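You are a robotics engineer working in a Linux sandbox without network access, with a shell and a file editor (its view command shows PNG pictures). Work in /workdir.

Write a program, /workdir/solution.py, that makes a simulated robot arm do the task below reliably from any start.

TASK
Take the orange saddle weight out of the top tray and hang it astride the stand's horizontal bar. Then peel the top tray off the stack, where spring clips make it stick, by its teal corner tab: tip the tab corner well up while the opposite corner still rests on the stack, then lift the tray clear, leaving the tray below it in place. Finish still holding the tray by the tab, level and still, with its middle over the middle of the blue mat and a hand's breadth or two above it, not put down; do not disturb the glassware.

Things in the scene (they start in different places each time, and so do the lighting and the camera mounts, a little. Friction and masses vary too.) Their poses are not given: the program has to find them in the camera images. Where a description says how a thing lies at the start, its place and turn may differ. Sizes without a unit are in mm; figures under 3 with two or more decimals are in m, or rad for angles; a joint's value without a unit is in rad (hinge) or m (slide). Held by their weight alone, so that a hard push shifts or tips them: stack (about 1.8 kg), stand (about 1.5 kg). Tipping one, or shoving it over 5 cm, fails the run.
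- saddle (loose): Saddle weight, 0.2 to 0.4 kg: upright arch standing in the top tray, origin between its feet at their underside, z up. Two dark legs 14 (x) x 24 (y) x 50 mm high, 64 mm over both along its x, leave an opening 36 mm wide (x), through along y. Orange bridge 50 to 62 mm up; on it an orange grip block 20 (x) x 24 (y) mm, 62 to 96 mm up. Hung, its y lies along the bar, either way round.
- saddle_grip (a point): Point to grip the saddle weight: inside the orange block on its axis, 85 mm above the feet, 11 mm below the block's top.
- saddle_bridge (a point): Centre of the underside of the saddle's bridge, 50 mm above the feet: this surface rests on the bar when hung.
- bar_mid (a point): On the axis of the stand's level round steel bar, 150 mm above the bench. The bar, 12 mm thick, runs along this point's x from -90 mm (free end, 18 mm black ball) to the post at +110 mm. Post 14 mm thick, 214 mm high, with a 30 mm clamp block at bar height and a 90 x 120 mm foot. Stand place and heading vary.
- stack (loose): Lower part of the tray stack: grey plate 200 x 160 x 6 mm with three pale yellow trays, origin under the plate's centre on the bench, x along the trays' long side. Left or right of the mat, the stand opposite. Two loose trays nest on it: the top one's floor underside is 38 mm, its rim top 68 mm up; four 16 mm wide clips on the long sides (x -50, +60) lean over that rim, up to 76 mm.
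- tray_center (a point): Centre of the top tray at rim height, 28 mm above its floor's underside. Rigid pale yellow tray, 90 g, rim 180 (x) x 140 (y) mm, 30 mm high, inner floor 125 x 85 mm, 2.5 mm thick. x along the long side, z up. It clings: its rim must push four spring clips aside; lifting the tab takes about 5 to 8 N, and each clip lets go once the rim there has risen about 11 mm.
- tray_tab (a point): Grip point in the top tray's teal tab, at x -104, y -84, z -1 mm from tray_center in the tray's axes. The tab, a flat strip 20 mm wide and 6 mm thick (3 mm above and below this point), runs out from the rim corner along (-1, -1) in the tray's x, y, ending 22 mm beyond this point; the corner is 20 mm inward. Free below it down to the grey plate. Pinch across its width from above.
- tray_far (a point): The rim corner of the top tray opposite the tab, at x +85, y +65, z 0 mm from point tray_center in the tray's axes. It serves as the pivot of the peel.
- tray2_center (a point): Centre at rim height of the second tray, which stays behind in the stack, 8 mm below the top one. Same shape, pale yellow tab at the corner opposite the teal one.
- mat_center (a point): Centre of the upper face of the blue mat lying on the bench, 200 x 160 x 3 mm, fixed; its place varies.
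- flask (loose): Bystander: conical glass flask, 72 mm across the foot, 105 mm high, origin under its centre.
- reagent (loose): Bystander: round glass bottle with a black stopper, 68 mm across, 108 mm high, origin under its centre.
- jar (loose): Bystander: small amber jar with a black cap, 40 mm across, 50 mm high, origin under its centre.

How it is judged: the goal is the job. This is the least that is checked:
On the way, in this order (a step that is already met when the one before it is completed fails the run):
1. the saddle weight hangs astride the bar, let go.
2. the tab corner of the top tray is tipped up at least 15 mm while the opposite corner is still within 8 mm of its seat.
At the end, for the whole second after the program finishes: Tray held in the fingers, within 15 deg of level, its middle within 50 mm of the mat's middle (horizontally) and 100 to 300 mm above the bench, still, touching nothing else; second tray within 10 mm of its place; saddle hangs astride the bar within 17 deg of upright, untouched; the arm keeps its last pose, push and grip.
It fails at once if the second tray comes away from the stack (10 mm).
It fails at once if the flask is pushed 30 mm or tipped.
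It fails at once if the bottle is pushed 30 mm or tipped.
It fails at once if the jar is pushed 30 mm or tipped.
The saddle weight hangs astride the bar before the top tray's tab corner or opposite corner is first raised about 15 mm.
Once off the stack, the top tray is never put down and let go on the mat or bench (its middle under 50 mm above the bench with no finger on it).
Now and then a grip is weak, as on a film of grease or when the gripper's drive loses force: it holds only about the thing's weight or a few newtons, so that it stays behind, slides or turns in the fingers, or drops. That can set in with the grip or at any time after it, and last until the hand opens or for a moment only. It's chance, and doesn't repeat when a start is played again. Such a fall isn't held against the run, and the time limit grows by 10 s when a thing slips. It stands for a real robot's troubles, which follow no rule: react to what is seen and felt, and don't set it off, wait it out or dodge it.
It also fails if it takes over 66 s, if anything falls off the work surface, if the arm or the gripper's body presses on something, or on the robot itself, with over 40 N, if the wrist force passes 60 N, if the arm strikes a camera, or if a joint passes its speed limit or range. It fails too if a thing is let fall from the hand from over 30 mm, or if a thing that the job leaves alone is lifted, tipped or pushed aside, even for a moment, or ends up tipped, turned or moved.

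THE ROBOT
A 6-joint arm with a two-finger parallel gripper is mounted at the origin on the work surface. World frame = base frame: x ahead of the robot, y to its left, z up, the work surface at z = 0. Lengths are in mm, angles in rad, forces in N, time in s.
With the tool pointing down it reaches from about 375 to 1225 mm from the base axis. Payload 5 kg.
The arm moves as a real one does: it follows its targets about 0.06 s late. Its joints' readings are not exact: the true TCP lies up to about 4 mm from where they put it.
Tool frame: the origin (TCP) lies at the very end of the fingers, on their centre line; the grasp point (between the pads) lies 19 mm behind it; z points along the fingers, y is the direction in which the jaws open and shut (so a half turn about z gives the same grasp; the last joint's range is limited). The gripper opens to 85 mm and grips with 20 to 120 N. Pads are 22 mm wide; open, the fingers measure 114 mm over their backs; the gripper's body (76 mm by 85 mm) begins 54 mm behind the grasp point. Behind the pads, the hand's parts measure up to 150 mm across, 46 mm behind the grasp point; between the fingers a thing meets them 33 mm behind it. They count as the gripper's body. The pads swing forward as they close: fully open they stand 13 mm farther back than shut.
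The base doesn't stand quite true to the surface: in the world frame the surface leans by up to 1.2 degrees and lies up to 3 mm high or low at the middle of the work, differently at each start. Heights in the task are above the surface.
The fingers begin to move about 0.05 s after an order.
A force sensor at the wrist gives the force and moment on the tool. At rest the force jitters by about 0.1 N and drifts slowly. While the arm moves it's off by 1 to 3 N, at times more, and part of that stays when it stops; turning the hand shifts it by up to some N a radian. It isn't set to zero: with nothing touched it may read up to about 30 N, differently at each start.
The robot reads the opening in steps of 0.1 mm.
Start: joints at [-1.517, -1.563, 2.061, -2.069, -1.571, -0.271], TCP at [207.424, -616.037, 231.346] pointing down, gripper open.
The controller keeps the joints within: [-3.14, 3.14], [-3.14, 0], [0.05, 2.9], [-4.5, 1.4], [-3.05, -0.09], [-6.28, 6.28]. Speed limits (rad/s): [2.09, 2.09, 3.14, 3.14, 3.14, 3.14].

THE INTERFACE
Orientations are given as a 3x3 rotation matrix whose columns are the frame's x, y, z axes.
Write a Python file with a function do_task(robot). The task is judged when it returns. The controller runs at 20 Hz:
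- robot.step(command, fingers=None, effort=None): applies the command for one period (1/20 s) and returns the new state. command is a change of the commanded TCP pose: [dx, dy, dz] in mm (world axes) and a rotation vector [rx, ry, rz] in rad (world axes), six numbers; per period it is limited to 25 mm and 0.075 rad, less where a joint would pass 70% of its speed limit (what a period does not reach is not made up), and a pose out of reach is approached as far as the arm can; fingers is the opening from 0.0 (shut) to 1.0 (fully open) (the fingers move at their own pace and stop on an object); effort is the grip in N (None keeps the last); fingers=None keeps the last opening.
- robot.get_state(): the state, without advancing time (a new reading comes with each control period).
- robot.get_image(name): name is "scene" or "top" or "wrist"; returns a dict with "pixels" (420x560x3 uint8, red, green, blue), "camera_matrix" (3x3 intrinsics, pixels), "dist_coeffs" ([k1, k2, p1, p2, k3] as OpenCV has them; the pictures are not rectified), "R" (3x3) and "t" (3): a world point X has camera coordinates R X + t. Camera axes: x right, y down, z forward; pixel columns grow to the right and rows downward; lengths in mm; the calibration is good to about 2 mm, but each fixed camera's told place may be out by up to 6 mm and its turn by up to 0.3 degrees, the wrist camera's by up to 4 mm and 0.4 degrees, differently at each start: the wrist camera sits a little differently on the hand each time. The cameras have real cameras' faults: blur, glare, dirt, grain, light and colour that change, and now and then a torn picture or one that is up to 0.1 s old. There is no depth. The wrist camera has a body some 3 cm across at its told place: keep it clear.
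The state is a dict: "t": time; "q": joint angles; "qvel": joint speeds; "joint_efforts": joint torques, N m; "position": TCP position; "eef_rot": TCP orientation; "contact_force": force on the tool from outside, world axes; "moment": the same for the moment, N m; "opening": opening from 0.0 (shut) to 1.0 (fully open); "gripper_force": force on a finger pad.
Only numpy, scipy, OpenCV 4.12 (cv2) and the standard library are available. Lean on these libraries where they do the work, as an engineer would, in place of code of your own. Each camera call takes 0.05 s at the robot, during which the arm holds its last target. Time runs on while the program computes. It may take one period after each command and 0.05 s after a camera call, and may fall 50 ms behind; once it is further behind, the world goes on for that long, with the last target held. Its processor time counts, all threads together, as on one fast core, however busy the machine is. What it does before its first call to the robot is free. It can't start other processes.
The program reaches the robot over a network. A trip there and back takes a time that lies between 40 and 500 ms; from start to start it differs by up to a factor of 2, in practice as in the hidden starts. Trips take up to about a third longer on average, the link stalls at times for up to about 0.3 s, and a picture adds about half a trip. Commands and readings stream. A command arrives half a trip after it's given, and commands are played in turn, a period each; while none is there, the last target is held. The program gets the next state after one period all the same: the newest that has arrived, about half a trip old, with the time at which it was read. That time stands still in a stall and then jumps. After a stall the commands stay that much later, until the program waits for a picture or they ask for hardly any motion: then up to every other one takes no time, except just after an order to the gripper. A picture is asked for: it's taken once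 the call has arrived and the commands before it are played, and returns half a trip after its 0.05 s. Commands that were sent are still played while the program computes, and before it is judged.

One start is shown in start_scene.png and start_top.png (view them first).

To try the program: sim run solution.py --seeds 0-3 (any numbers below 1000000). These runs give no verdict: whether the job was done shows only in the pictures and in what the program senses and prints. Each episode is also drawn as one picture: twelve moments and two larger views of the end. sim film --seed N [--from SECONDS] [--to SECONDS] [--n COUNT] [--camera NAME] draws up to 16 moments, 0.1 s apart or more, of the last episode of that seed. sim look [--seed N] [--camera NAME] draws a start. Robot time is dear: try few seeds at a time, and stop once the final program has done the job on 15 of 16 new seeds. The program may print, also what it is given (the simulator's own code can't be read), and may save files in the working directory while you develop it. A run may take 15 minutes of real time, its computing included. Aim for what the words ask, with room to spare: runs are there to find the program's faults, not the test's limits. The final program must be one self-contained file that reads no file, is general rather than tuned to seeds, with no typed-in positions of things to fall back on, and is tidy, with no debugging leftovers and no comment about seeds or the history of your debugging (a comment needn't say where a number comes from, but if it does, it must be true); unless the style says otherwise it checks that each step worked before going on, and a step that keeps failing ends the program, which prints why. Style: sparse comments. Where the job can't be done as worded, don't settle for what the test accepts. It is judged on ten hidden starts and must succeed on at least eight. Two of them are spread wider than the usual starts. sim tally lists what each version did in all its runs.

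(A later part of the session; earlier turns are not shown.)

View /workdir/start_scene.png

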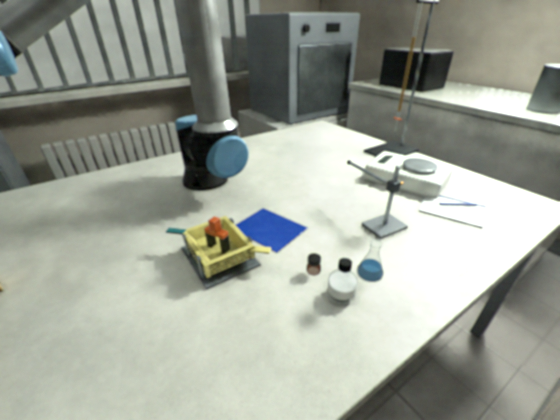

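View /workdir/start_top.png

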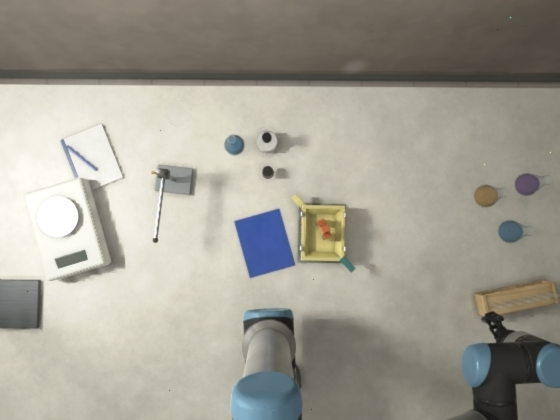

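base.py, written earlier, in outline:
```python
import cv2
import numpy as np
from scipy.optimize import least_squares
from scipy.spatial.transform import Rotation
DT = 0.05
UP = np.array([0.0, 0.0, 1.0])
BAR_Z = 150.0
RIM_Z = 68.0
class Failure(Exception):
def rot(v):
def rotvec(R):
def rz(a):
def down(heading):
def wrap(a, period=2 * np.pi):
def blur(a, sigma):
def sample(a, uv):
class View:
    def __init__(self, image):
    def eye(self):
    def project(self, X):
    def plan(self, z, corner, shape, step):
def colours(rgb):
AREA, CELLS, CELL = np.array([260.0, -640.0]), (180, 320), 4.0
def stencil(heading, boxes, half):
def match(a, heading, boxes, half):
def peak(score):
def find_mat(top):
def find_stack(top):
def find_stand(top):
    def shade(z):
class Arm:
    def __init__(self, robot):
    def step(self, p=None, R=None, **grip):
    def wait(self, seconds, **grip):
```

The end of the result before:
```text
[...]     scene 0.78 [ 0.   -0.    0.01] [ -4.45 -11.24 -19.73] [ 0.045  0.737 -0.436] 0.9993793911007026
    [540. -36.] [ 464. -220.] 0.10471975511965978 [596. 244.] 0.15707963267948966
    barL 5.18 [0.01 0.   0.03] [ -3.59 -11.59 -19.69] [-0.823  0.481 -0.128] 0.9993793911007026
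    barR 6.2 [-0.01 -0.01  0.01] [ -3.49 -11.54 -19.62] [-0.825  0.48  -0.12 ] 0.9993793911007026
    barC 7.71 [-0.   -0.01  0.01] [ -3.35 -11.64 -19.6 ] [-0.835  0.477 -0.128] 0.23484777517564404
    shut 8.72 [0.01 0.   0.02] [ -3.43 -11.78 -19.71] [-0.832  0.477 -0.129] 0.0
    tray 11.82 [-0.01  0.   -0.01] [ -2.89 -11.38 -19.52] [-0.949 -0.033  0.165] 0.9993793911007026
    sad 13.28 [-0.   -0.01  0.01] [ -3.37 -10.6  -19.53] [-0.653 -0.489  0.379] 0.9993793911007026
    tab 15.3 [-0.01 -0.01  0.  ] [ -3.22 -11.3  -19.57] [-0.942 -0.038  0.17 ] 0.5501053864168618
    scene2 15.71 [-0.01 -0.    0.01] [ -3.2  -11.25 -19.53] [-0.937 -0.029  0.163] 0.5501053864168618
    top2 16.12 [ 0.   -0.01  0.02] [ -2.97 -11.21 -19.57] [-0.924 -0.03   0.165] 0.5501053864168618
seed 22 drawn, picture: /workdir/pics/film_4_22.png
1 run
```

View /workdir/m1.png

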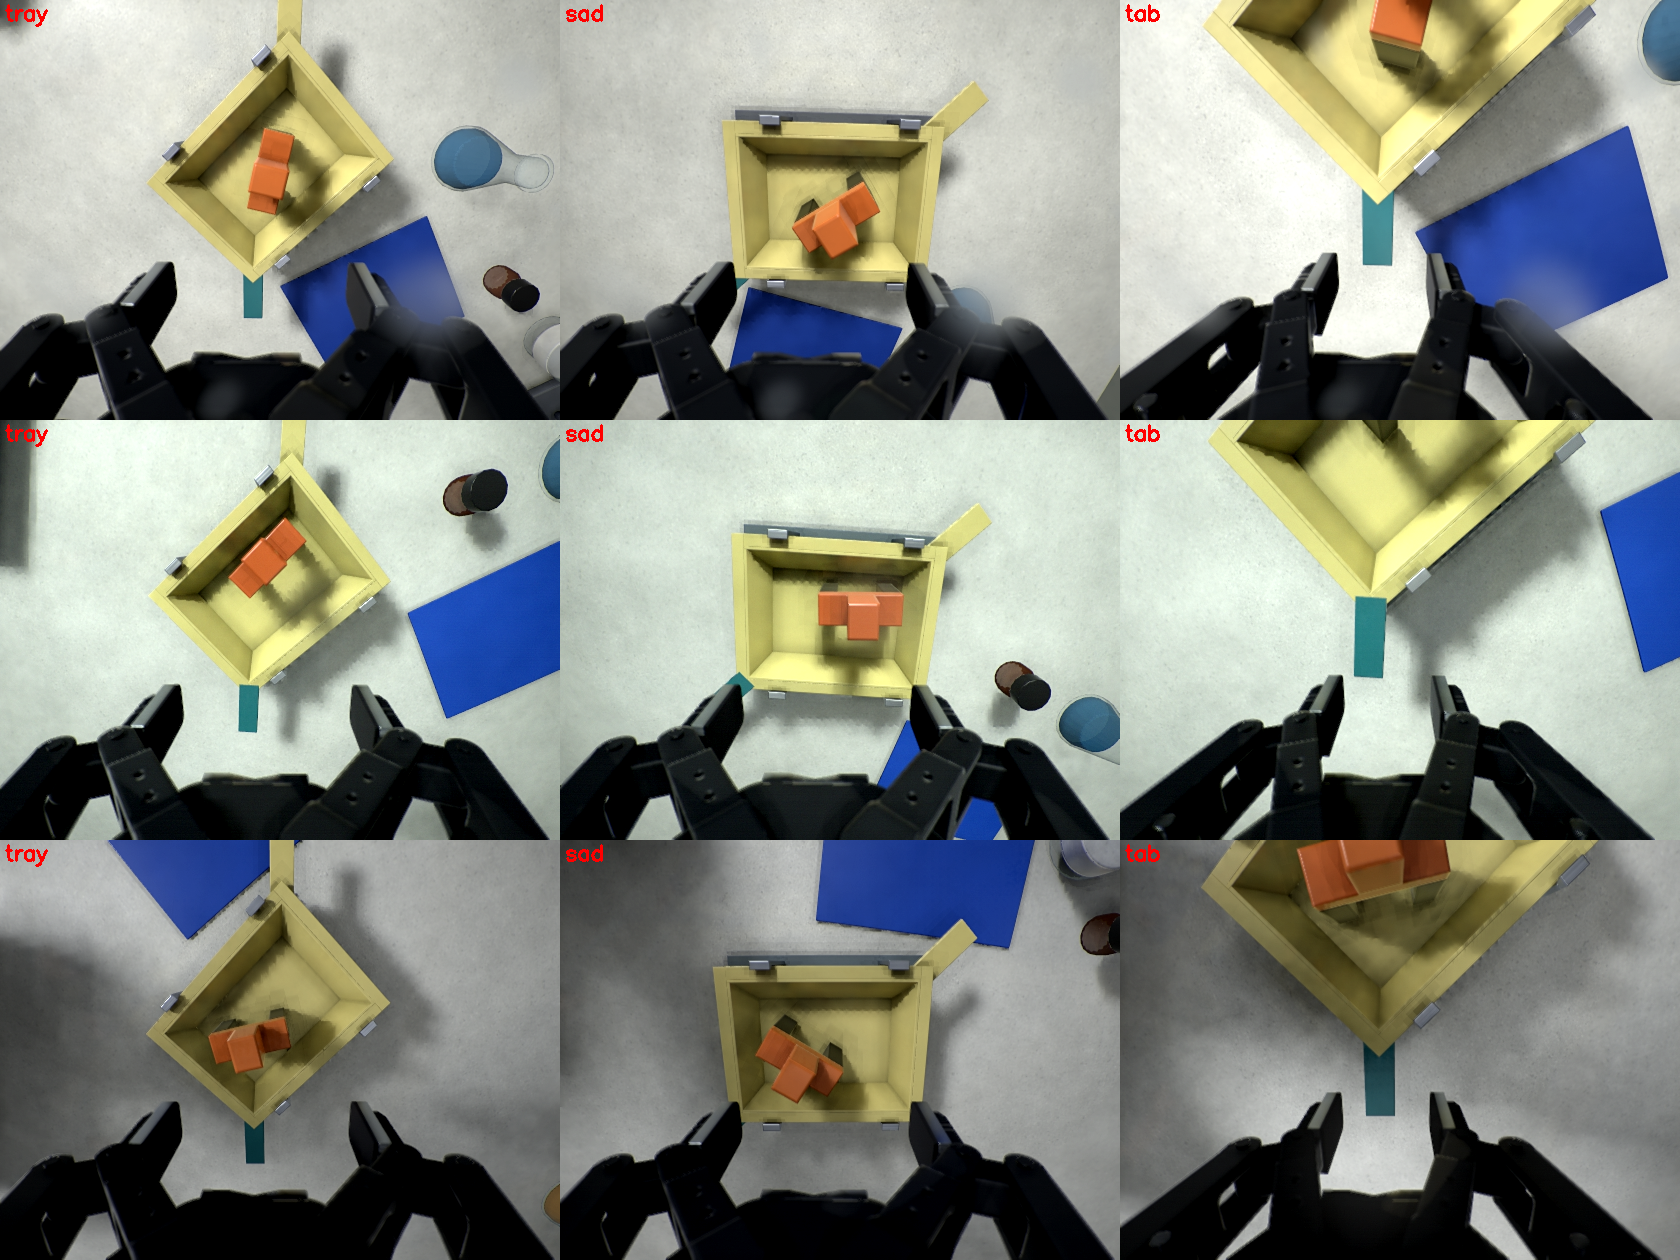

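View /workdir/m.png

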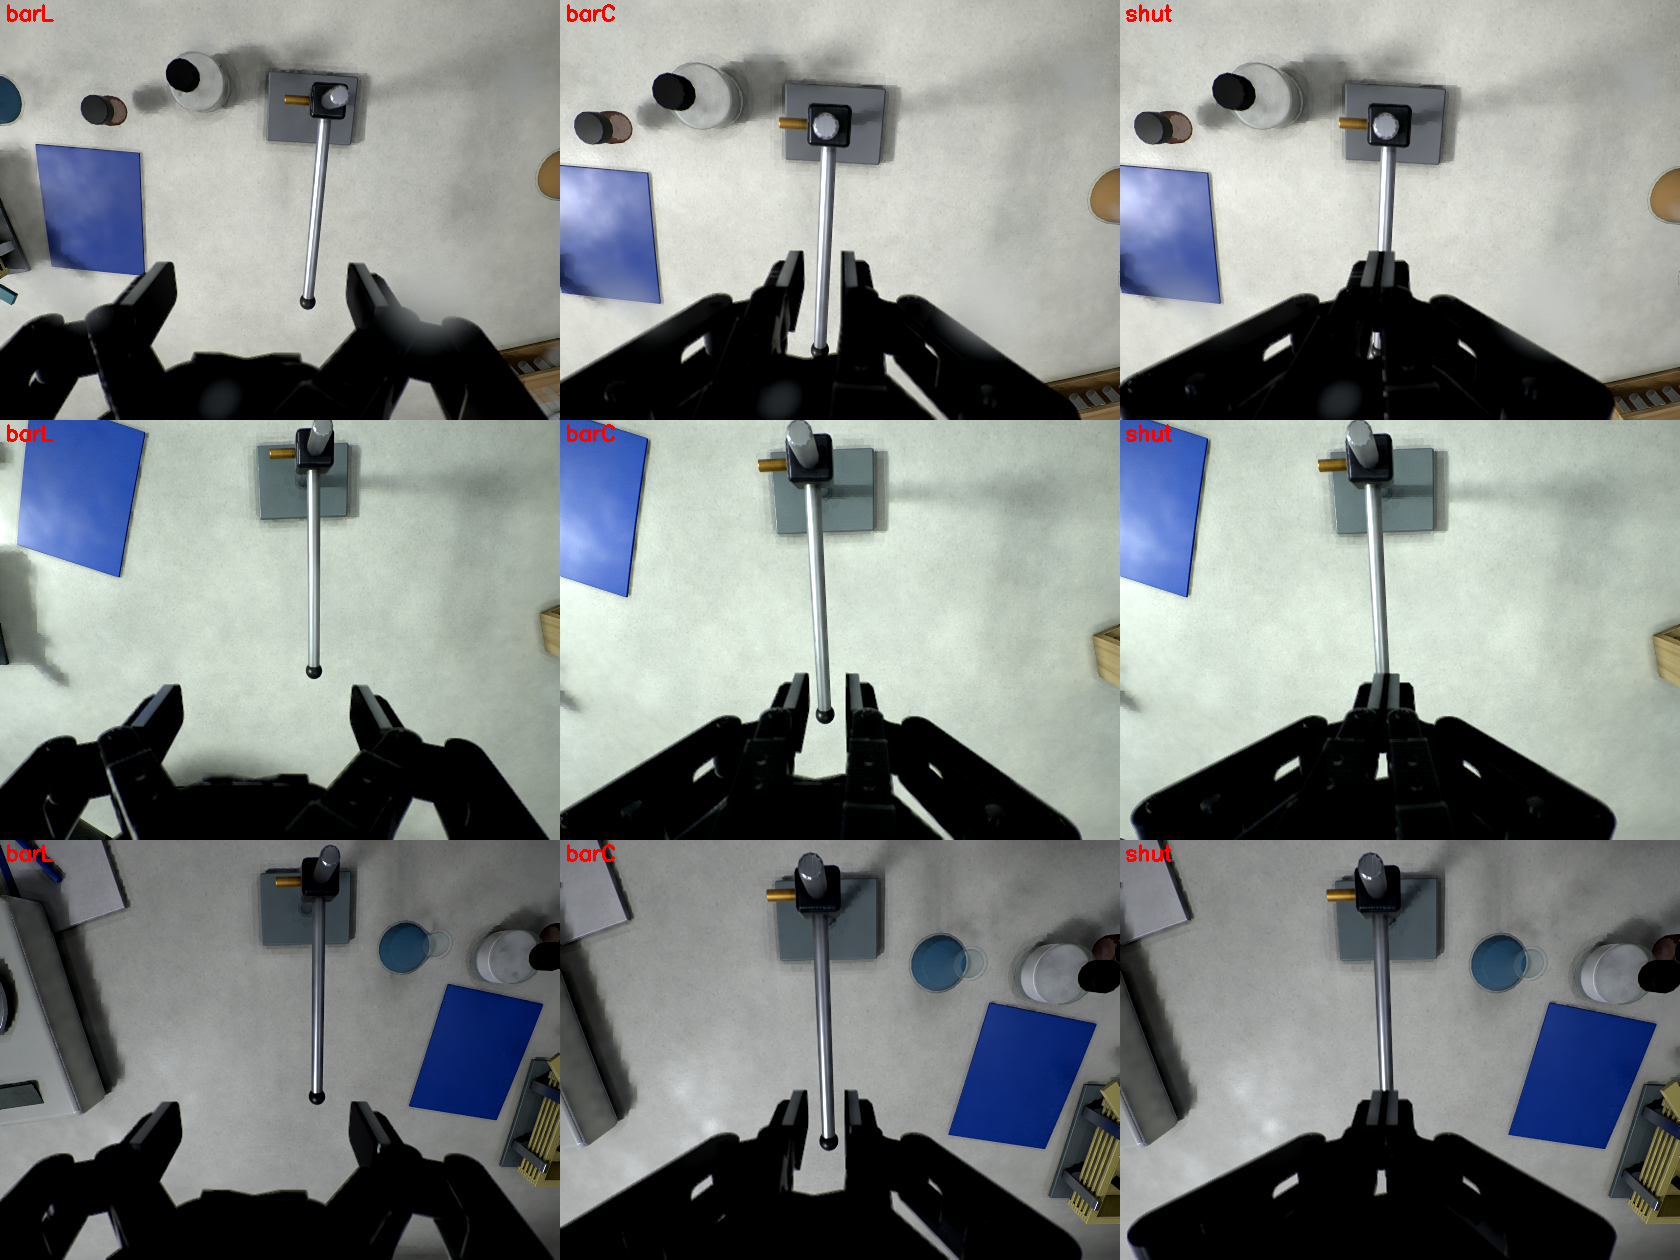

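```bash
cd /workdir; cat > t1.py <<'E'
from base import *
import pickle,glob
np.set_printoptions(precision=2,suppress=True)
rows=[]
for f in sorted(glob.glob('d/p1*')):
    D={t:(im,s) for t,im,s in pickle.load(open(f,'rb'))}
    o=[]
    for tag in ('barL','barC','shut','sad'):
        im,s=D[tag];v=View(im);R=s['eef_rot'];p=s['position']
        print(tag,R.T@(v.eye-p),np.degrees(rotvec(R.T@v.R.T@Rotation.from_euler('zy',[90,-16.66],degrees=True).as_matrix().T)),v.K[[0,1,0,1],[0,1,2,2]],v.dist)
        if tag in('sad','shut'):continue
        c=cv2.resize(np.clip(v.rgb[230:350,130:400,::-1],0,1)**.5*255,None,fx=3.5,fy=3.5,interpolation=cv2.INTER_CUBIC).clip(0,255).astype('uint8')
        w=s['opening']*42.5;z=-13 if w>40 else -0.7
        for sg in(-1,1):
            q=v.project(np.array([[11,sg*w,z],[-11,sg*w,z],[-11,sg*w,z-37],[11,sg*w,z-37],[11,sg*w,z],[11,sg*(w+7),z]])@R.T+p)
            cv2.polylines(c,[(((q-[130,230]+.5)*3.5-.5)*16).astype('int32')],False,(0,0,255),1,cv2.LINE_AA,4)
        o.append(c)
    rows.append(np.hstack(o))
cv2.imwrite('m.png',np.vstack(rows))
E
python3 t1.py
```

View /workdir/m.png

```text
barL [  72.67    8.11 -142.08] [ 0.01 -0.   -0.04] [292.02 296.16 279.5  209.5 ] [-0.04 -0.    0.    0.    0.  ]
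barC [  72.56    8.17 -142.14] [ 0.   -0.   -0.03] [292.02 296.16 279.5  209.5 ] [-0.04 -0.    0.    0.    0.  ]
shut [  72.55    8.18 -142.14] [ 0.   -0.   -0.03] [292.02 296.16 279.5  209.5 ] [-0.04 -0.    0.    0.    0.  ]
sad [  72.57    8.19 -142.15] [ 0.   -0.   -0.03] [292.02 296.16 279.5  209.5 ] [-0.04 -0.    0.    0.    0.  ]
barL [  72.54    8.15 -142.16] [-0.   -0.   -0.03] [292.02 296.16 279.5  209.5 ] [-0.04 -0.    0.    0.    0.  ]
barC [  72.56    8.17 -142.15] [ 0.   -0.   -0.03] [292.02 296.16 279.5  209.5 ] [-0.04 -0.    0.    0.    0.  ]
shut [  72.56    8.17 -142.13] [ 0.   -0.   -0.03] [292.02 296.16 279.5  209.5 ] [-0.04 -0.    0.    0.    0.  ]
sad [  72.56    8.17 -142.13] [ 0.   -0.   -0.03] [292.02 296.16 279.5  209.5 ] [-0.04 -0.    0.    0.    0.  ]
barL [  72.55    8.17 -142.12] [ 0.   -0.   -0.03] [292.02 296.16 279.5  209.5 ] [-0.04 -0.    0.    0.    0.  ]
barC [  72.56    8.16 -142.14] [ 0.   -0.   -0.03] [292.02 296.16 279.5  209.5 ] [-0.04 -0.    0.    0.    0.  ]
shut [  72.55    8.17 -142.13] [ 0.   -0.   -0.03] [292.02 296.16 279.5  209.5 ] [-0.04 -0.    0.    0.    0.  ]
sad [  72.57    8.18 -142.14] [ 0.   -0.   -0.03] [292.02 296.16 279.5  209.5 ] [-0.04 -0.    0.    0.    0.  ]
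```

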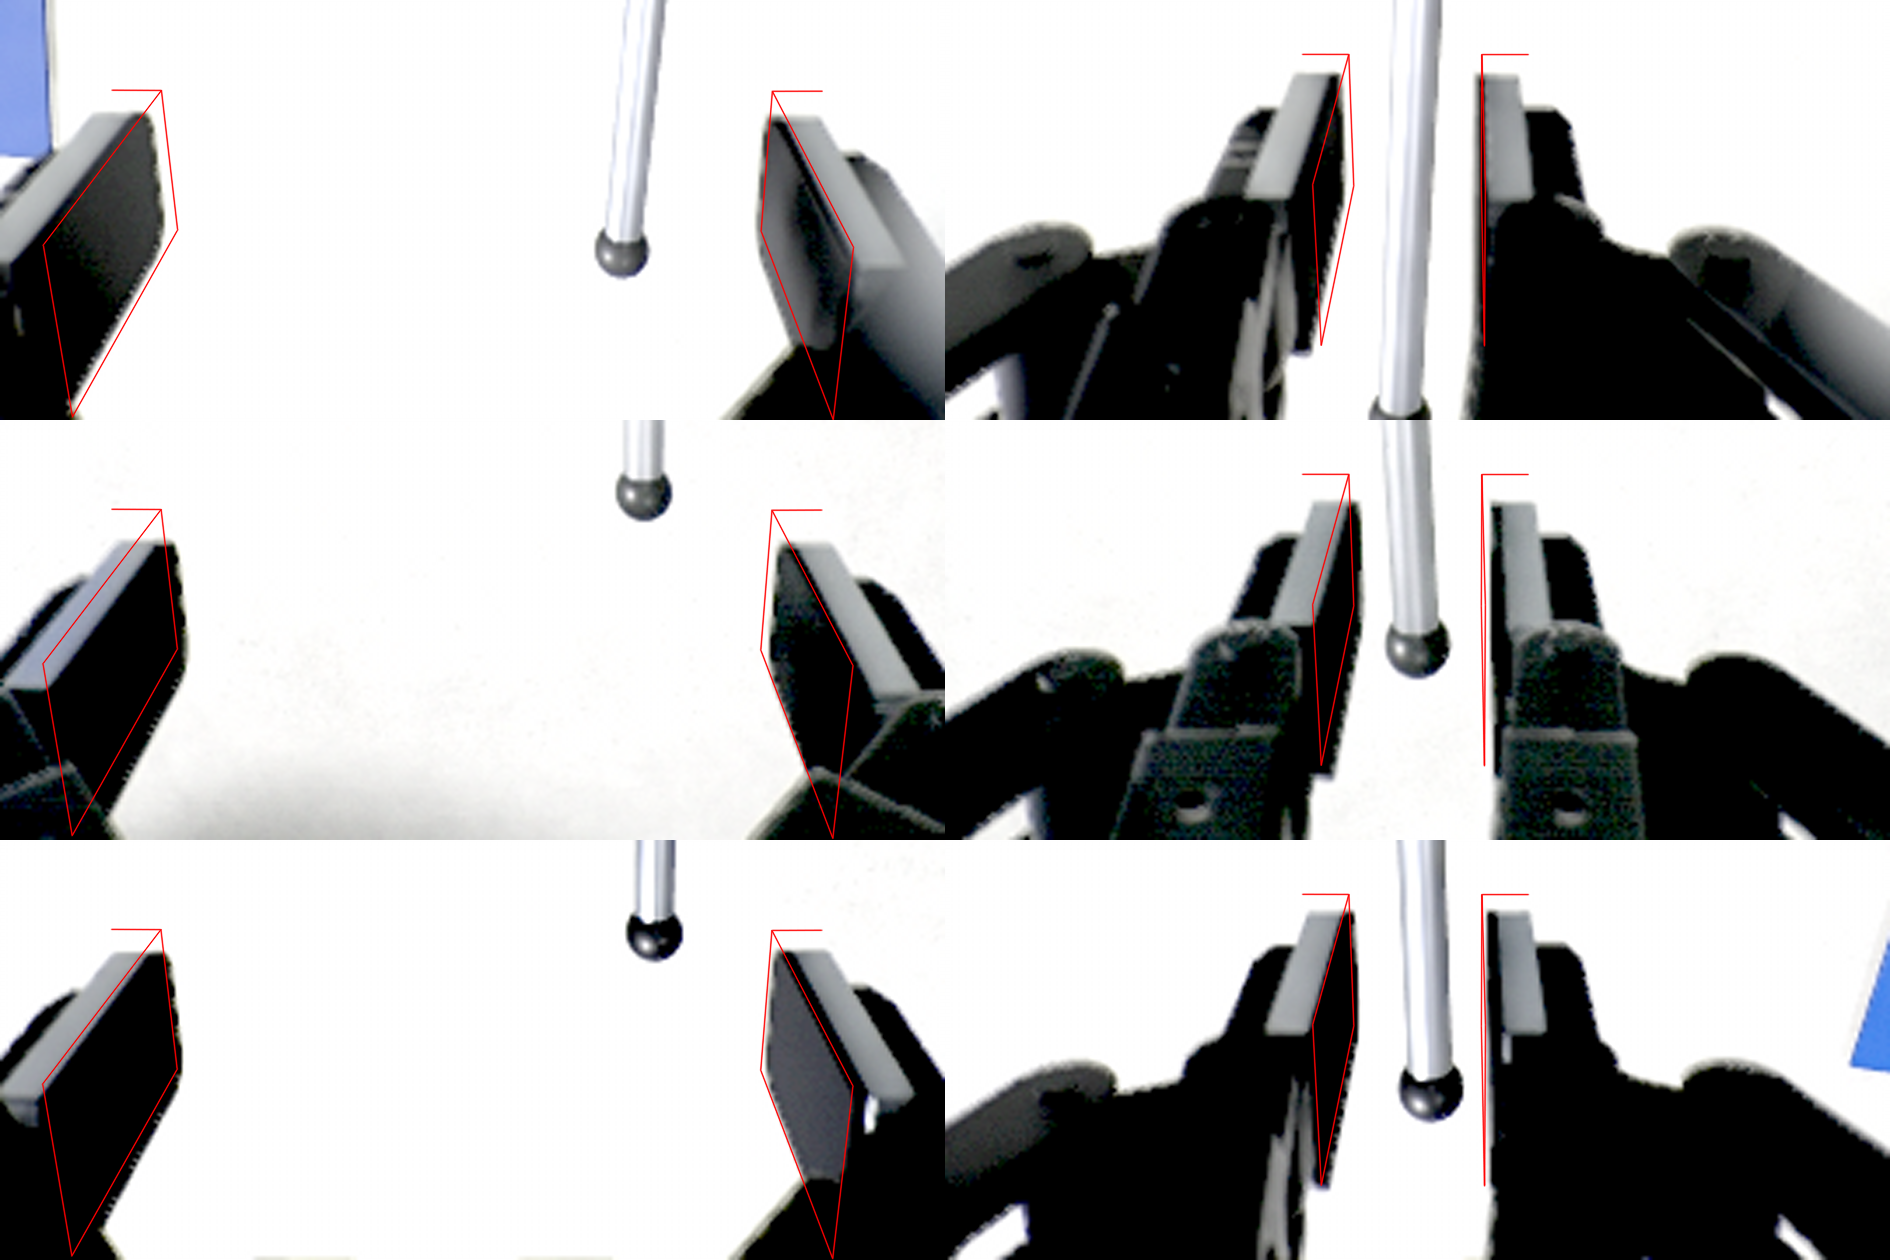

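```bash
cd /workdir; cat > vis.py <<'E'
import itertools

import cv2
import numpy as np
from scipy.spatial.transform import Rotation

cv2.setNumThreads(1)

DT = 0.05
X, Y, Z = np.eye(3)
BAR_Z, RIM_Z = 150.0, 66.0
TAB, FAR = np.array([-104.0, -84.0, -1.0]), np.array([85.0, 65.0, 0.0])


class Failure(Exception):
    pass


# ---------------------------------------------------------------- geometry

def rot(v):
    return Rotation.from_rotvec(v).as_matrix()


def rotvec(R):
    return Rotation.from_matrix(R).as_rotvec()


def rz(a):
    return rot(a * Z)


def down(heading):
    return rz(heading) @ np.diag([1.0, -1.0, -1.0])


def wrap(a, period=2 * np.pi):
    return (a + period / 2) % period - period / 2


class Pose:
    def __init__(self, p, R=np.eye(3)):
        self.p, self.R = np.array(p, float), np.array(R, float)

    def __call__(self, points):
        return np.asarray(points, float) @ self.R.T + self.p

    def __mul__(self, other):
        return Pose(self(other.p), self.R @ other.R)

    def inv(self):
        return Pose(-self.R.T @ self.p, self.R.T)

    def nudged(self, d):
        return self * Pose(d[:3], rot(d[3:]))

    @property
    def heading(self):
        return np.arctan2(self.R[1, 0], self.R[0, 0])

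    @property
    def tilt(self):
        return np.degrees(np.arccos(np.clip(self.R[2, 2], -1, 1)))


def box(xs, ys, zs):
    return np.array(list(itertools.product(xs, ys, zs)), float)


def rod(xs, radius):
    turns = np.linspace(0, 2 * np.pi, 24, endpoint=False)
    return np.array([[x, radius * np.cos(a), radius * np.sin(a)] for x in xs for a in turns])


# A model is a list of convex solids, each with the colour of its outline (None: it only hides others).
TAB_FRAME = Pose(TAB, rz(np.pi / 4))
TEAL_TAB = ("teal", TAB_FRAME(box((-22, 22), (-10, 10), (-3, 3))))
TRAY = [("yellow", box((-90, 90), (-70, 70), (0, 2))), TEAL_TAB]
STACKED_TRAY = [("yellow", box((-90, 90), (-70, 70), (-32, 2))), TEAL_TAB,
                (None, TEAL_TAB[1] * [-1, -1, 1] - 8 * Z)]
SADDLE = [("orange", box((-32, 32), (-12, 12), (50, 62))), ("orange", box((-10, 10), (-12, 12), (62, 96)))]
BALL = np.vstack([rod([-90 + 9 * np.cos(a)], 9 * np.sin(a)) for a in np.linspace(0.1, 3.04, 9)])
STAND = [("dark", rod((-90, 95), 6)), ("dark", BALL), ("dark", box((95, 125), (-15, 15), (-15, 15))),
         (None, box((102, 118), (-8, 8), (0, 64)))]


def hand_solids(gap):
    tip = -13 * (gap / 85) ** 2.5
    solids = [box((-38, 38), (-45, 45), (-73, -90))]
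    for side in (-1, 1):
        inner = gap / 2
        solids.append(box((-11, 11), side * np.array([inner, inner + 9]), (tip, tip - 40)))
        solids.append(np.vstack([box((-15, 15), side * np.array([inner + 4, inner + 22]), (tip - 20, tip - 45)),
                                 box((-20, 20), side * np.array([8, 75]), (-65, -80))]))
    return solids


# ---------------------------------------------------------------- pictures

def blur(a, sigma):
    return cv2.GaussianBlur(a, (0, 0), sigma)


def sample(a, uv):
    return cv2.remap(a, uv.astype(np.float32), None, cv2.INTER_LINEAR, borderMode=cv2.BORDER_REPLICATE)


def colour(rgb, name):
    r, g, b = cv2.split(rgb)
    if name == "dark":
        return -0.6 * np.log((r + g + b) / 3 + 0.25)
    if name == "blue":
        excess = b - np.maximum(r, g)
    elif name == "yellow":
        excess = np.minimum(r, g) - b - abs(r - g)
    elif name == "orange":
        excess = r - np.maximum(g, b)
    else:
        excess = np.minimum(g, b) - r - 0.5 * abs(g - b)
    return excess / (np.maximum(np.maximum(r, g), b) + 0.08)


class View:
    def __init__(self, image, shift=np.zeros(3)):
        self.K = np.array(image["camera_matrix"], float)
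        self.dist = np.array(image["dist_coeffs"], float)
        self.R = np.array(image["R"], float)
        self.t = np.array(image["t"], float) - self.R @ shift
        raw = np.asarray(image["pixels"], np.float32)
        self.rgb = raw / self.bench_colour(raw[::6, ::6].reshape(-1, 3))
        self.free = np.ones(raw.shape[:2], np.uint8)
        self.maps = {}

    @staticmethod
    def bench_colour(px):
        px = px[px.sum(1) >= np.percentile(px.sum(1), 45)] + 1
        px = px[px[:, 2] / px[:, 1] >= min(0.8, np.percentile(px[:, 2] / px[:, 1], 80))]
        return np.median(px, axis=0).astype(np.float32)

    @property
    def eye(self):
        return -self.R.T @ self.t

    def map(self, name):
        if name not in self.maps:
            self.maps[name] = colour(blur(self.rgb, 0.8), name)
        return self.maps[name]

    def project(self, points):
        c = points @ self.R.T + self.t
        z = np.maximum(c[..., 2], 1.0)
        x, y = c[..., 0] / z, c[..., 1] / z
        k1, k2, p1, p2, k3 = self.dist
        r = np.minimum(x * x + y * y, 3.0)
        g = 1 + r * (k1 + r * (k2 + r * k3))
        u = x * g + 2 * p1 * x * y + p2 * (r + 2 * x * x)
        v = y * g + 2 * p2 * x * y + p1 * (r + 2 * y * y)
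        return np.stack([u * self.K[0, 0] + self.K[0, 2], v * self.K[1, 1] + self.K[1, 2]], -1)

    def at_height(self, uv, z):
        xy = cv2.undistortPoints(np.array([[uv]], float), self.K, self.dist).ravel()
        ray = self.R.T @ np.r_[xy, 1]
        return self.eye + ray * (z - self.eye[2]) / ray[2]

    def plan(self, frame, xs, ys):
        grid = np.stack(np.broadcast_arrays(xs[:, None], ys[None, :], 0.0), -1)
        return sample(self.rgb, self.project(frame(grid)))

    def paint(self, solids):
        mask = np.zeros_like(self.free)
        for points in solids:
            uv = np.clip(self.project(points), -2000, 2000)
            cv2.fillConvexPoly(mask, cv2.convexHull(np.round(uv).astype(np.int32)), 1)
        return mask

    def hide(self, solids):
        self.free &= 1 - cv2.dilate(self.paint(solids), np.ones((7, 7), np.uint8))

    def visible(self, uv):
        u, v = np.round(uv).astype(int).T
        h, w = self.free.shape
        inside = (u > 3) & (u < w - 4) & (v > 3) & (v < h - 4)
        return inside & (self.free[np.clip(v, 0, h - 1), np.clip(u, 0, w - 1)] > 0)


# ---------------------------------------------------------------- fitting models to outlines

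def outline(view, model, pose):
    """Per solid: colour, model points on its visible outline, and their outward image normals."""
    hulls = []
    for _, solid in model:
        uv = view.project(pose(solid))
        order = cv2.convexHull(uv.astype(np.float32), returnPoints=False).ravel()
        a, side = uv[order], np.roll(uv[order], -1, 0) - uv[order]
        length = np.linalg.norm(side, axis=1) + 1e-9
        normal = np.c_[side[:, 1], -side[:, 0]] / length[:, None]
        hulls.append((solid[order], a, length, normal))
    for n, (name, _) in enumerate(model):
        corners, _, length, normal = hulls[n]
        if name is None:
            continue
        ends = np.cumsum(length)
        s = np.arange(1.0, ends[-1], np.clip(ends[-1] / 150, 3, None))
        k = np.searchsorted(ends, s)
        f = ((ends[k] - s) / length[k])[:, None]
        points = f * corners[k] + (1 - f) * np.roll(corners, -1, 0)[k]
        uv = view.project(pose(points))
        keep = view.visible(uv)
        for m, (_, a, _, other) in enumerate(hulls):
            if m != n:
                keep &= (uv @ other.T - (a * other).sum(1)).max(1) > 2
        if keep.any():
            yield name, points[keep], normal[k][keep]


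def edges(view, name, uv, normal, reach):
    s = np.arange(-reach - 1, reach + 1.01, 0.5)
    profile = sample(view.map(name), uv[:, None] + s[:, None] * normal[:, None])
    drop = profile[:, :-4] - profile[:, 4:]
    s = s[2:-2]
    k = np.clip(np.argmax(drop * (1 - 0.4 * (s / reach) ** 2), 1), 1, len(s) - 2)
    a, b, c = (drop[np.arange(len(k)), k + i] for i in (-1, 0, 1))
    offset = s[k] + 0.5 * np.clip((c - a) / np.maximum(2 * (2 * b - a - c), 1e-6), -1, 1)
    return offset, np.clip((b - 0.015) / 0.06, 0, 1)


def fit(views, model, start, slack, reaches=(12, 8, 5, 3, 3)):
    """Refines a pose (slack: its prior spread, mm and rad); also returns the share of the outline that agrees."""
    slack = np.asarray(slack, float)
    d, share = np.zeros(6), 0.0
    for reach in reaches:
        pose = start.nudged(d)
        moved = [start.nudged(d + e) for e in np.eye(6) * 1e-4]
        rows = []
        for view in views:
            for name, points, normal in outline(view, model, pose):
                uv = view.project(pose(points))
                slopes = [((view.project(m(points)) - uv) * normal).sum(1) / 1e-4 for m in moved]
                rows.append(np.column_stack(slopes + list(edges(view, name, uv, normal, reach))))
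        if sum(map(len, rows)) < 12:
            return start, 0.0
        rows = np.vstack(rows)
        J, offset, weight = rows[:, :6], rows[:, 6], rows[:, 7]
        step = np.zeros(6)
        for scale in (reach, reach / 2, reach / 4, reach / 4):
            w = 0.5 * weight / (1 + ((offset - J @ step) / scale) ** 2)
            step = np.linalg.solve(J.T @ (w[:, None] * J) + np.diag(slack ** -2), J.T @ (w * offset) - d / slack ** 2)
        d = d + step
        share = np.mean((abs(offset - J @ step) < 1.5) & (weight > 0.2))
    return start.nudged(d), share


def pad_offset(view, tool, gap):
    """Where the camera sees the open pads, relative to where they are (tool axes)."""
    pads = [("dark", box((-11, 9), (s * gap / 2, s * (gap / 2 + 7)), (-15, -50))) for s in (-1, 1)]
    links = [(None, box((-15, 15), (s * 20, s * 80), (-45, -80))) for s in (-1, 1)]
    backs = [(None, box((-11, 9), (s * (gap / 2 + 7), s * (gap / 2 + 20)), (-17, -50))) for s in (-1, 1)]
    seen, share = fit([view], pads + links + backs, tool, [3, 3, 3, 1e-4, 1e-4, 1e-4])
    return (tool.inv() * seen).p, share


def find_bar(view, guess):
    xs, ys = np.arange(-170.0, 211, 2), np.arange(-60.0, 60.1, 1)
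    best = (-np.inf, None)
    for turn in np.radians(np.arange(-15, 15.1, 1.0)):
        frame = guess * Pose([0, 0, 0], rz(turn))
        dark = colour(view.plan(frame, xs[50:121], ys), "dark")
        left, right = dark[:, 3:-13] - dark[:, :-16], dark[:, 13:-3] - dark[:, 16:]
        score = np.sqrt(np.clip(left, 0, 0.15).mean(0) * np.clip(right, 0, 0.15).mean(0))
        if score.max() > best[0]:
            best = (score.max(), frame * Pose(ys[8 + score.argmax()] * Y))
    frame = best[1]
    dark = colour(view.plan(frame, xs, np.arange(-20.0, 20.1, 1)), "dark")
    core, sides = dark[:, 15:26].mean(1), np.minimum(dark[:, :6].mean(1), dark[:, -6:].mean(1))
    ball = np.convolve(core - sides, np.ones(7) / 7, "same")
    clamp = np.convolve(dark[:, 9:32].mean(1), np.ones(13) / 13, "same")
    return frame * Pose((xs[np.argmax(ball[:-100] + clamp[100:])] + 90) * X)


def orange_blob(view):
    mask = ((view.map("orange") > 0.3) & (view.free > 0)).astype(np.uint8)
    n, labels, stats, centres = cv2.connectedComponentsWithStats(mask)
    return [((labels == k).astype(np.uint8), centres[k]) for k in 1 + np.argsort(-stats[1:, 4])[:4] if stats[k, 4] > 25]


def guess_saddle(view, blob, centre, postures, floor):
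    """The resting pose whose outline overlaps an orange blob best."""
    best = (0.0, None)
    for posture in postures:
        middle = posture([0, 0, 66])
        for turn in np.radians(np.arange(0, 180 if posture.tilt < 1 else 360, 12)):
            R = rz(turn)
            pose = Pose(view.at_height(centre, floor + middle[2]) - R @ middle, R) * posture
            drawn = view.paint([pose(s) for _, s in SADDLE]) & view.free
            both = cv2.countNonZero(drawn & blob)
            overlap = both / (cv2.countNonZero(drawn | blob))
            if overlap > best[0]:
                best = (overlap, pose)
    return best
E
cat > t2.py <<'E'
from vis import *
import base,pickle,glob,time
np.set_printoptions(precision=2,suppress=True)
def draw(v,items):
    c=np.clip(v.rgb[...,::-1]*190,0,255).astype('uint8').copy(); c[v.free==0]//=2; c[v.free==0]+=np.uint8([0,40,0])
    for m,p in items:
        for n,pts,_ in outline(v,m,p):
            for u in v.project(p(pts)): cv2.circle(c,tuple((u*16).astype(int)),8,(255,0,255),-1,cv2.LINE_AA,4)
    return c
def P(n,p,s): print(n,p.p,np.degrees(rotvec(p.R)),round(s,2))
if __name__=='__main__':
  o=[]
  for f in sorted(glob.glob('d/p1*')):
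    D={t:(im,s) for t,im,s in pickle.load(open(f,'rb'))}
    top=base.View(D['top'][0]); s,a=base.find_stack(top); b,h,_=base.find_stand(top)
    T=lambda t:Pose(D[t][1]['position'],D[t][1]['eef_rot'])
    for t in('barL','barR','tray','sad'): off,sh=pad_offset(View(D[t][0]),T(t),85);print('pads',off,sh)
    off,sh=pad_offset(View(D['barL'][0]),T('barL'),85)
    V={}
    for t in('barL','barR','barC','tray','sad','tab'):
        V[t]=View(D[t][0],-T(t).R@(off*[0,1,0]));V[t].hide([T(t)(x) for x in hand_solids(D[t][1]['opening']*85)])
    t0=time.time()
    g=find_bar(V['barL'],Pose([*b,150],rz(h)));P('g',g,0)
    bar,sh=fit([V['barL'],V['barR']],STAND,g,[10,5,6,1e-3,.012,.05],(6,4,3,3));P('bar',bar,sh);print(time.time()-t0)
    P('barC',*fit([V['barC']],STAND,bar,[3,5,.3,1e-3,.003,.02],(5,3,3)))
    g=Pose([*s,66],rz(a))
    for t in('tray','sad'): P(t,*fit([V[t]],STACKED_TRAY,g,[20,20,6,.012,.012,.2],(25,15,8,5,3,3)))
    tr,sh=fit([V['tray'],V['sad']],STACKED_TRAY,g,[20,20,6,.012,.012,.2],(25,15,8,5,3,3));P('both',tr,sh)
    t2,sh=fit([V['tab']],STACKED_TRAY,tr,[5,5,1,.005,.005,.05]);P('tab',t2,sh);print(tr(TAB),t2(TAB))
    t0=time.time();ov,g=guess_saddle(V['tray'],*orange_blob(V['tray'])[0],[Pose([0,0,0])],tr.p[2]-25.5);P('g',g,ov)
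    for t in('tray','sad'): P(t,*fit([V[t]],SADDLE,g,[10,10,3,.012,.012,.3]))
    sd,sh=fit([V['tray'],V['sad']],SADDLE,g,[10,10,3,.012,.012,.3]);P('both',sd,sh);print(time.time()-t0)
    o+=[draw(V['barR'],[(STAND,bar)]),draw(V['sad'],[(STACKED_TRAY,tr),(SADDLE,sd)]),draw(V['tab'],[(STACKED_TRAY,t2)])]
  cv2.imwrite('m.png',np.vstack([np.hstack(o[i:i+3]) for i in range(0,len(o),3)]))
E
python3 t2.py
```

View /workdir/m.png

```text
pads [-0.81 -1.15  0.15] 1.0
pads [-0.88 -1.01  0.  ] 1.0
pads [-0.88 -1.17  0.28] 0.782608695652174
pads [-0.96 -1.03  0.11] 1.0
g [ 588.19 -322.86  150.  ] [ 0.  0. -3.] 0
bar [ 591.61 -322.99  149.45] [-0.   -0.13 -3.31] 0.59
0.04003262519836426
barC [ 593.04 -322.55  149.47] [-0.   -0.14 -3.6 ] 0.62
tray [544.41 229.73  67.03] [-0.06 -0.06 10.25] 0.93
sad [545.66 230.93  66.59] [ 0.21  0.02 10.4 ] 0.89
both [544.95 229.82  67.13] [ 0.95 -0.34 10.18] 0.9
tab [544.08 230.27  66.7 ] [ 0.97 -0.34 10.16] 0.88
[457.44 128.81  64.03] [456.54 129.27  63.57]
g [549.82 233.07  41.63] [ 0.  0. 48.] 0.86
tray [548.38 231.74  41.64] [-0.07 -0.03 43.45] 1.0
sad [549.17 232.36  42.66] [ 0.6   0.07 43.6 ] 0.98
both [548.96 232.31  44.44] [-0.03  0.06 43.57] 0.98
0.04306340217590332
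pads [-3.15  1.41  2.04] 1.0
pads [-3.14  1.46  2.09] 1.0
pads [-3.21  1.36  2.28] 1.0
pads [-3.28  1.43  2.18] 0.9090909090909091
g [ 427.88 -317.51  150.  ] [  0.   0. -10.] 0
bar [ 431.66 -318.94  147.61] [ -0.01  -0.07 -10.14] 0.67
0.039246559143066406
barC [ 433.48 -319.27  147.61] [ -0.01  -0.07 -10.14] 0.76
tray [504.25 240.95  59.99] [ -0.24  -0.41 -15.79] 0.95
sad [507.8  240.74  59.73] [  0.09  -0.02 -15.64] 0.87
both [505.96 240.41  61.72] [  0.95  -0.48 -15.6 ] 0.63
tab [504.2  242.08  60.78] [  0.94  -0.54 -15.91] 0.84
[383.22 187.5   58.63] [381.18 189.84  57.6 ]
g [529.54 256.41  36.22] [  0.   0. 168.] 0.93
tray [528.52 256.37  37.93] [ -0.1    0.28 167.65] 1.0
sad [530.86 254.69  35.42] [ -0.11  -0.31 167.46] 1.0
both [529.29 255.49  41.33] [  0.56   0.9  167.48] 0.82
0.0380094051361084
pads [-1.42  0.68  2.13] 1.0
pads [-1.47  0.75  2.31] 0.9545454545454546
pads [-1.45  0.69  2.41] 1.0
pads [-1.48  0.75  2.36] 0.9090909090909091
g [591.02 249.21 150.  ] [ 0.  0. 10.] 0
bar [595.56 249.62 147.91] [-0.03  0.37 10.25] 0.86
0.039817094802856445
barC [595.76 249.31 147.9 ] [-0.03  0.36 10.27] 0.89
tray [ 457.22 -221.15   66.92] [0.14 0.38 6.09] 0.93
sad [ 458.   -220.59   66.69] [0.01 0.   6.16] 0.88
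both [ 457.48 -221.07   66.64] [ 0.51 -0.11  6.03] 0.91
tab [ 455.93 -220.4    66.83] [ 0.6  -0.06  6.01] 0.89
[ 362.88 -315.52   64.65] [ 361.3  -314.8    64.78]
g [ 439.25 -224.26   41.14] [  0.   0. 156.] 0.87
tray [ 439.96 -222.52   42.35] [ -0.17  -0.14 153.85] 0.97
sad [ 440.98 -223.02   42.45] [  0.39   0.16 153.73] 1.0
both [ 440.58 -222.35   43.95] [  0.57  -0.02 153.74] 0.98
0.0405428409576416
```

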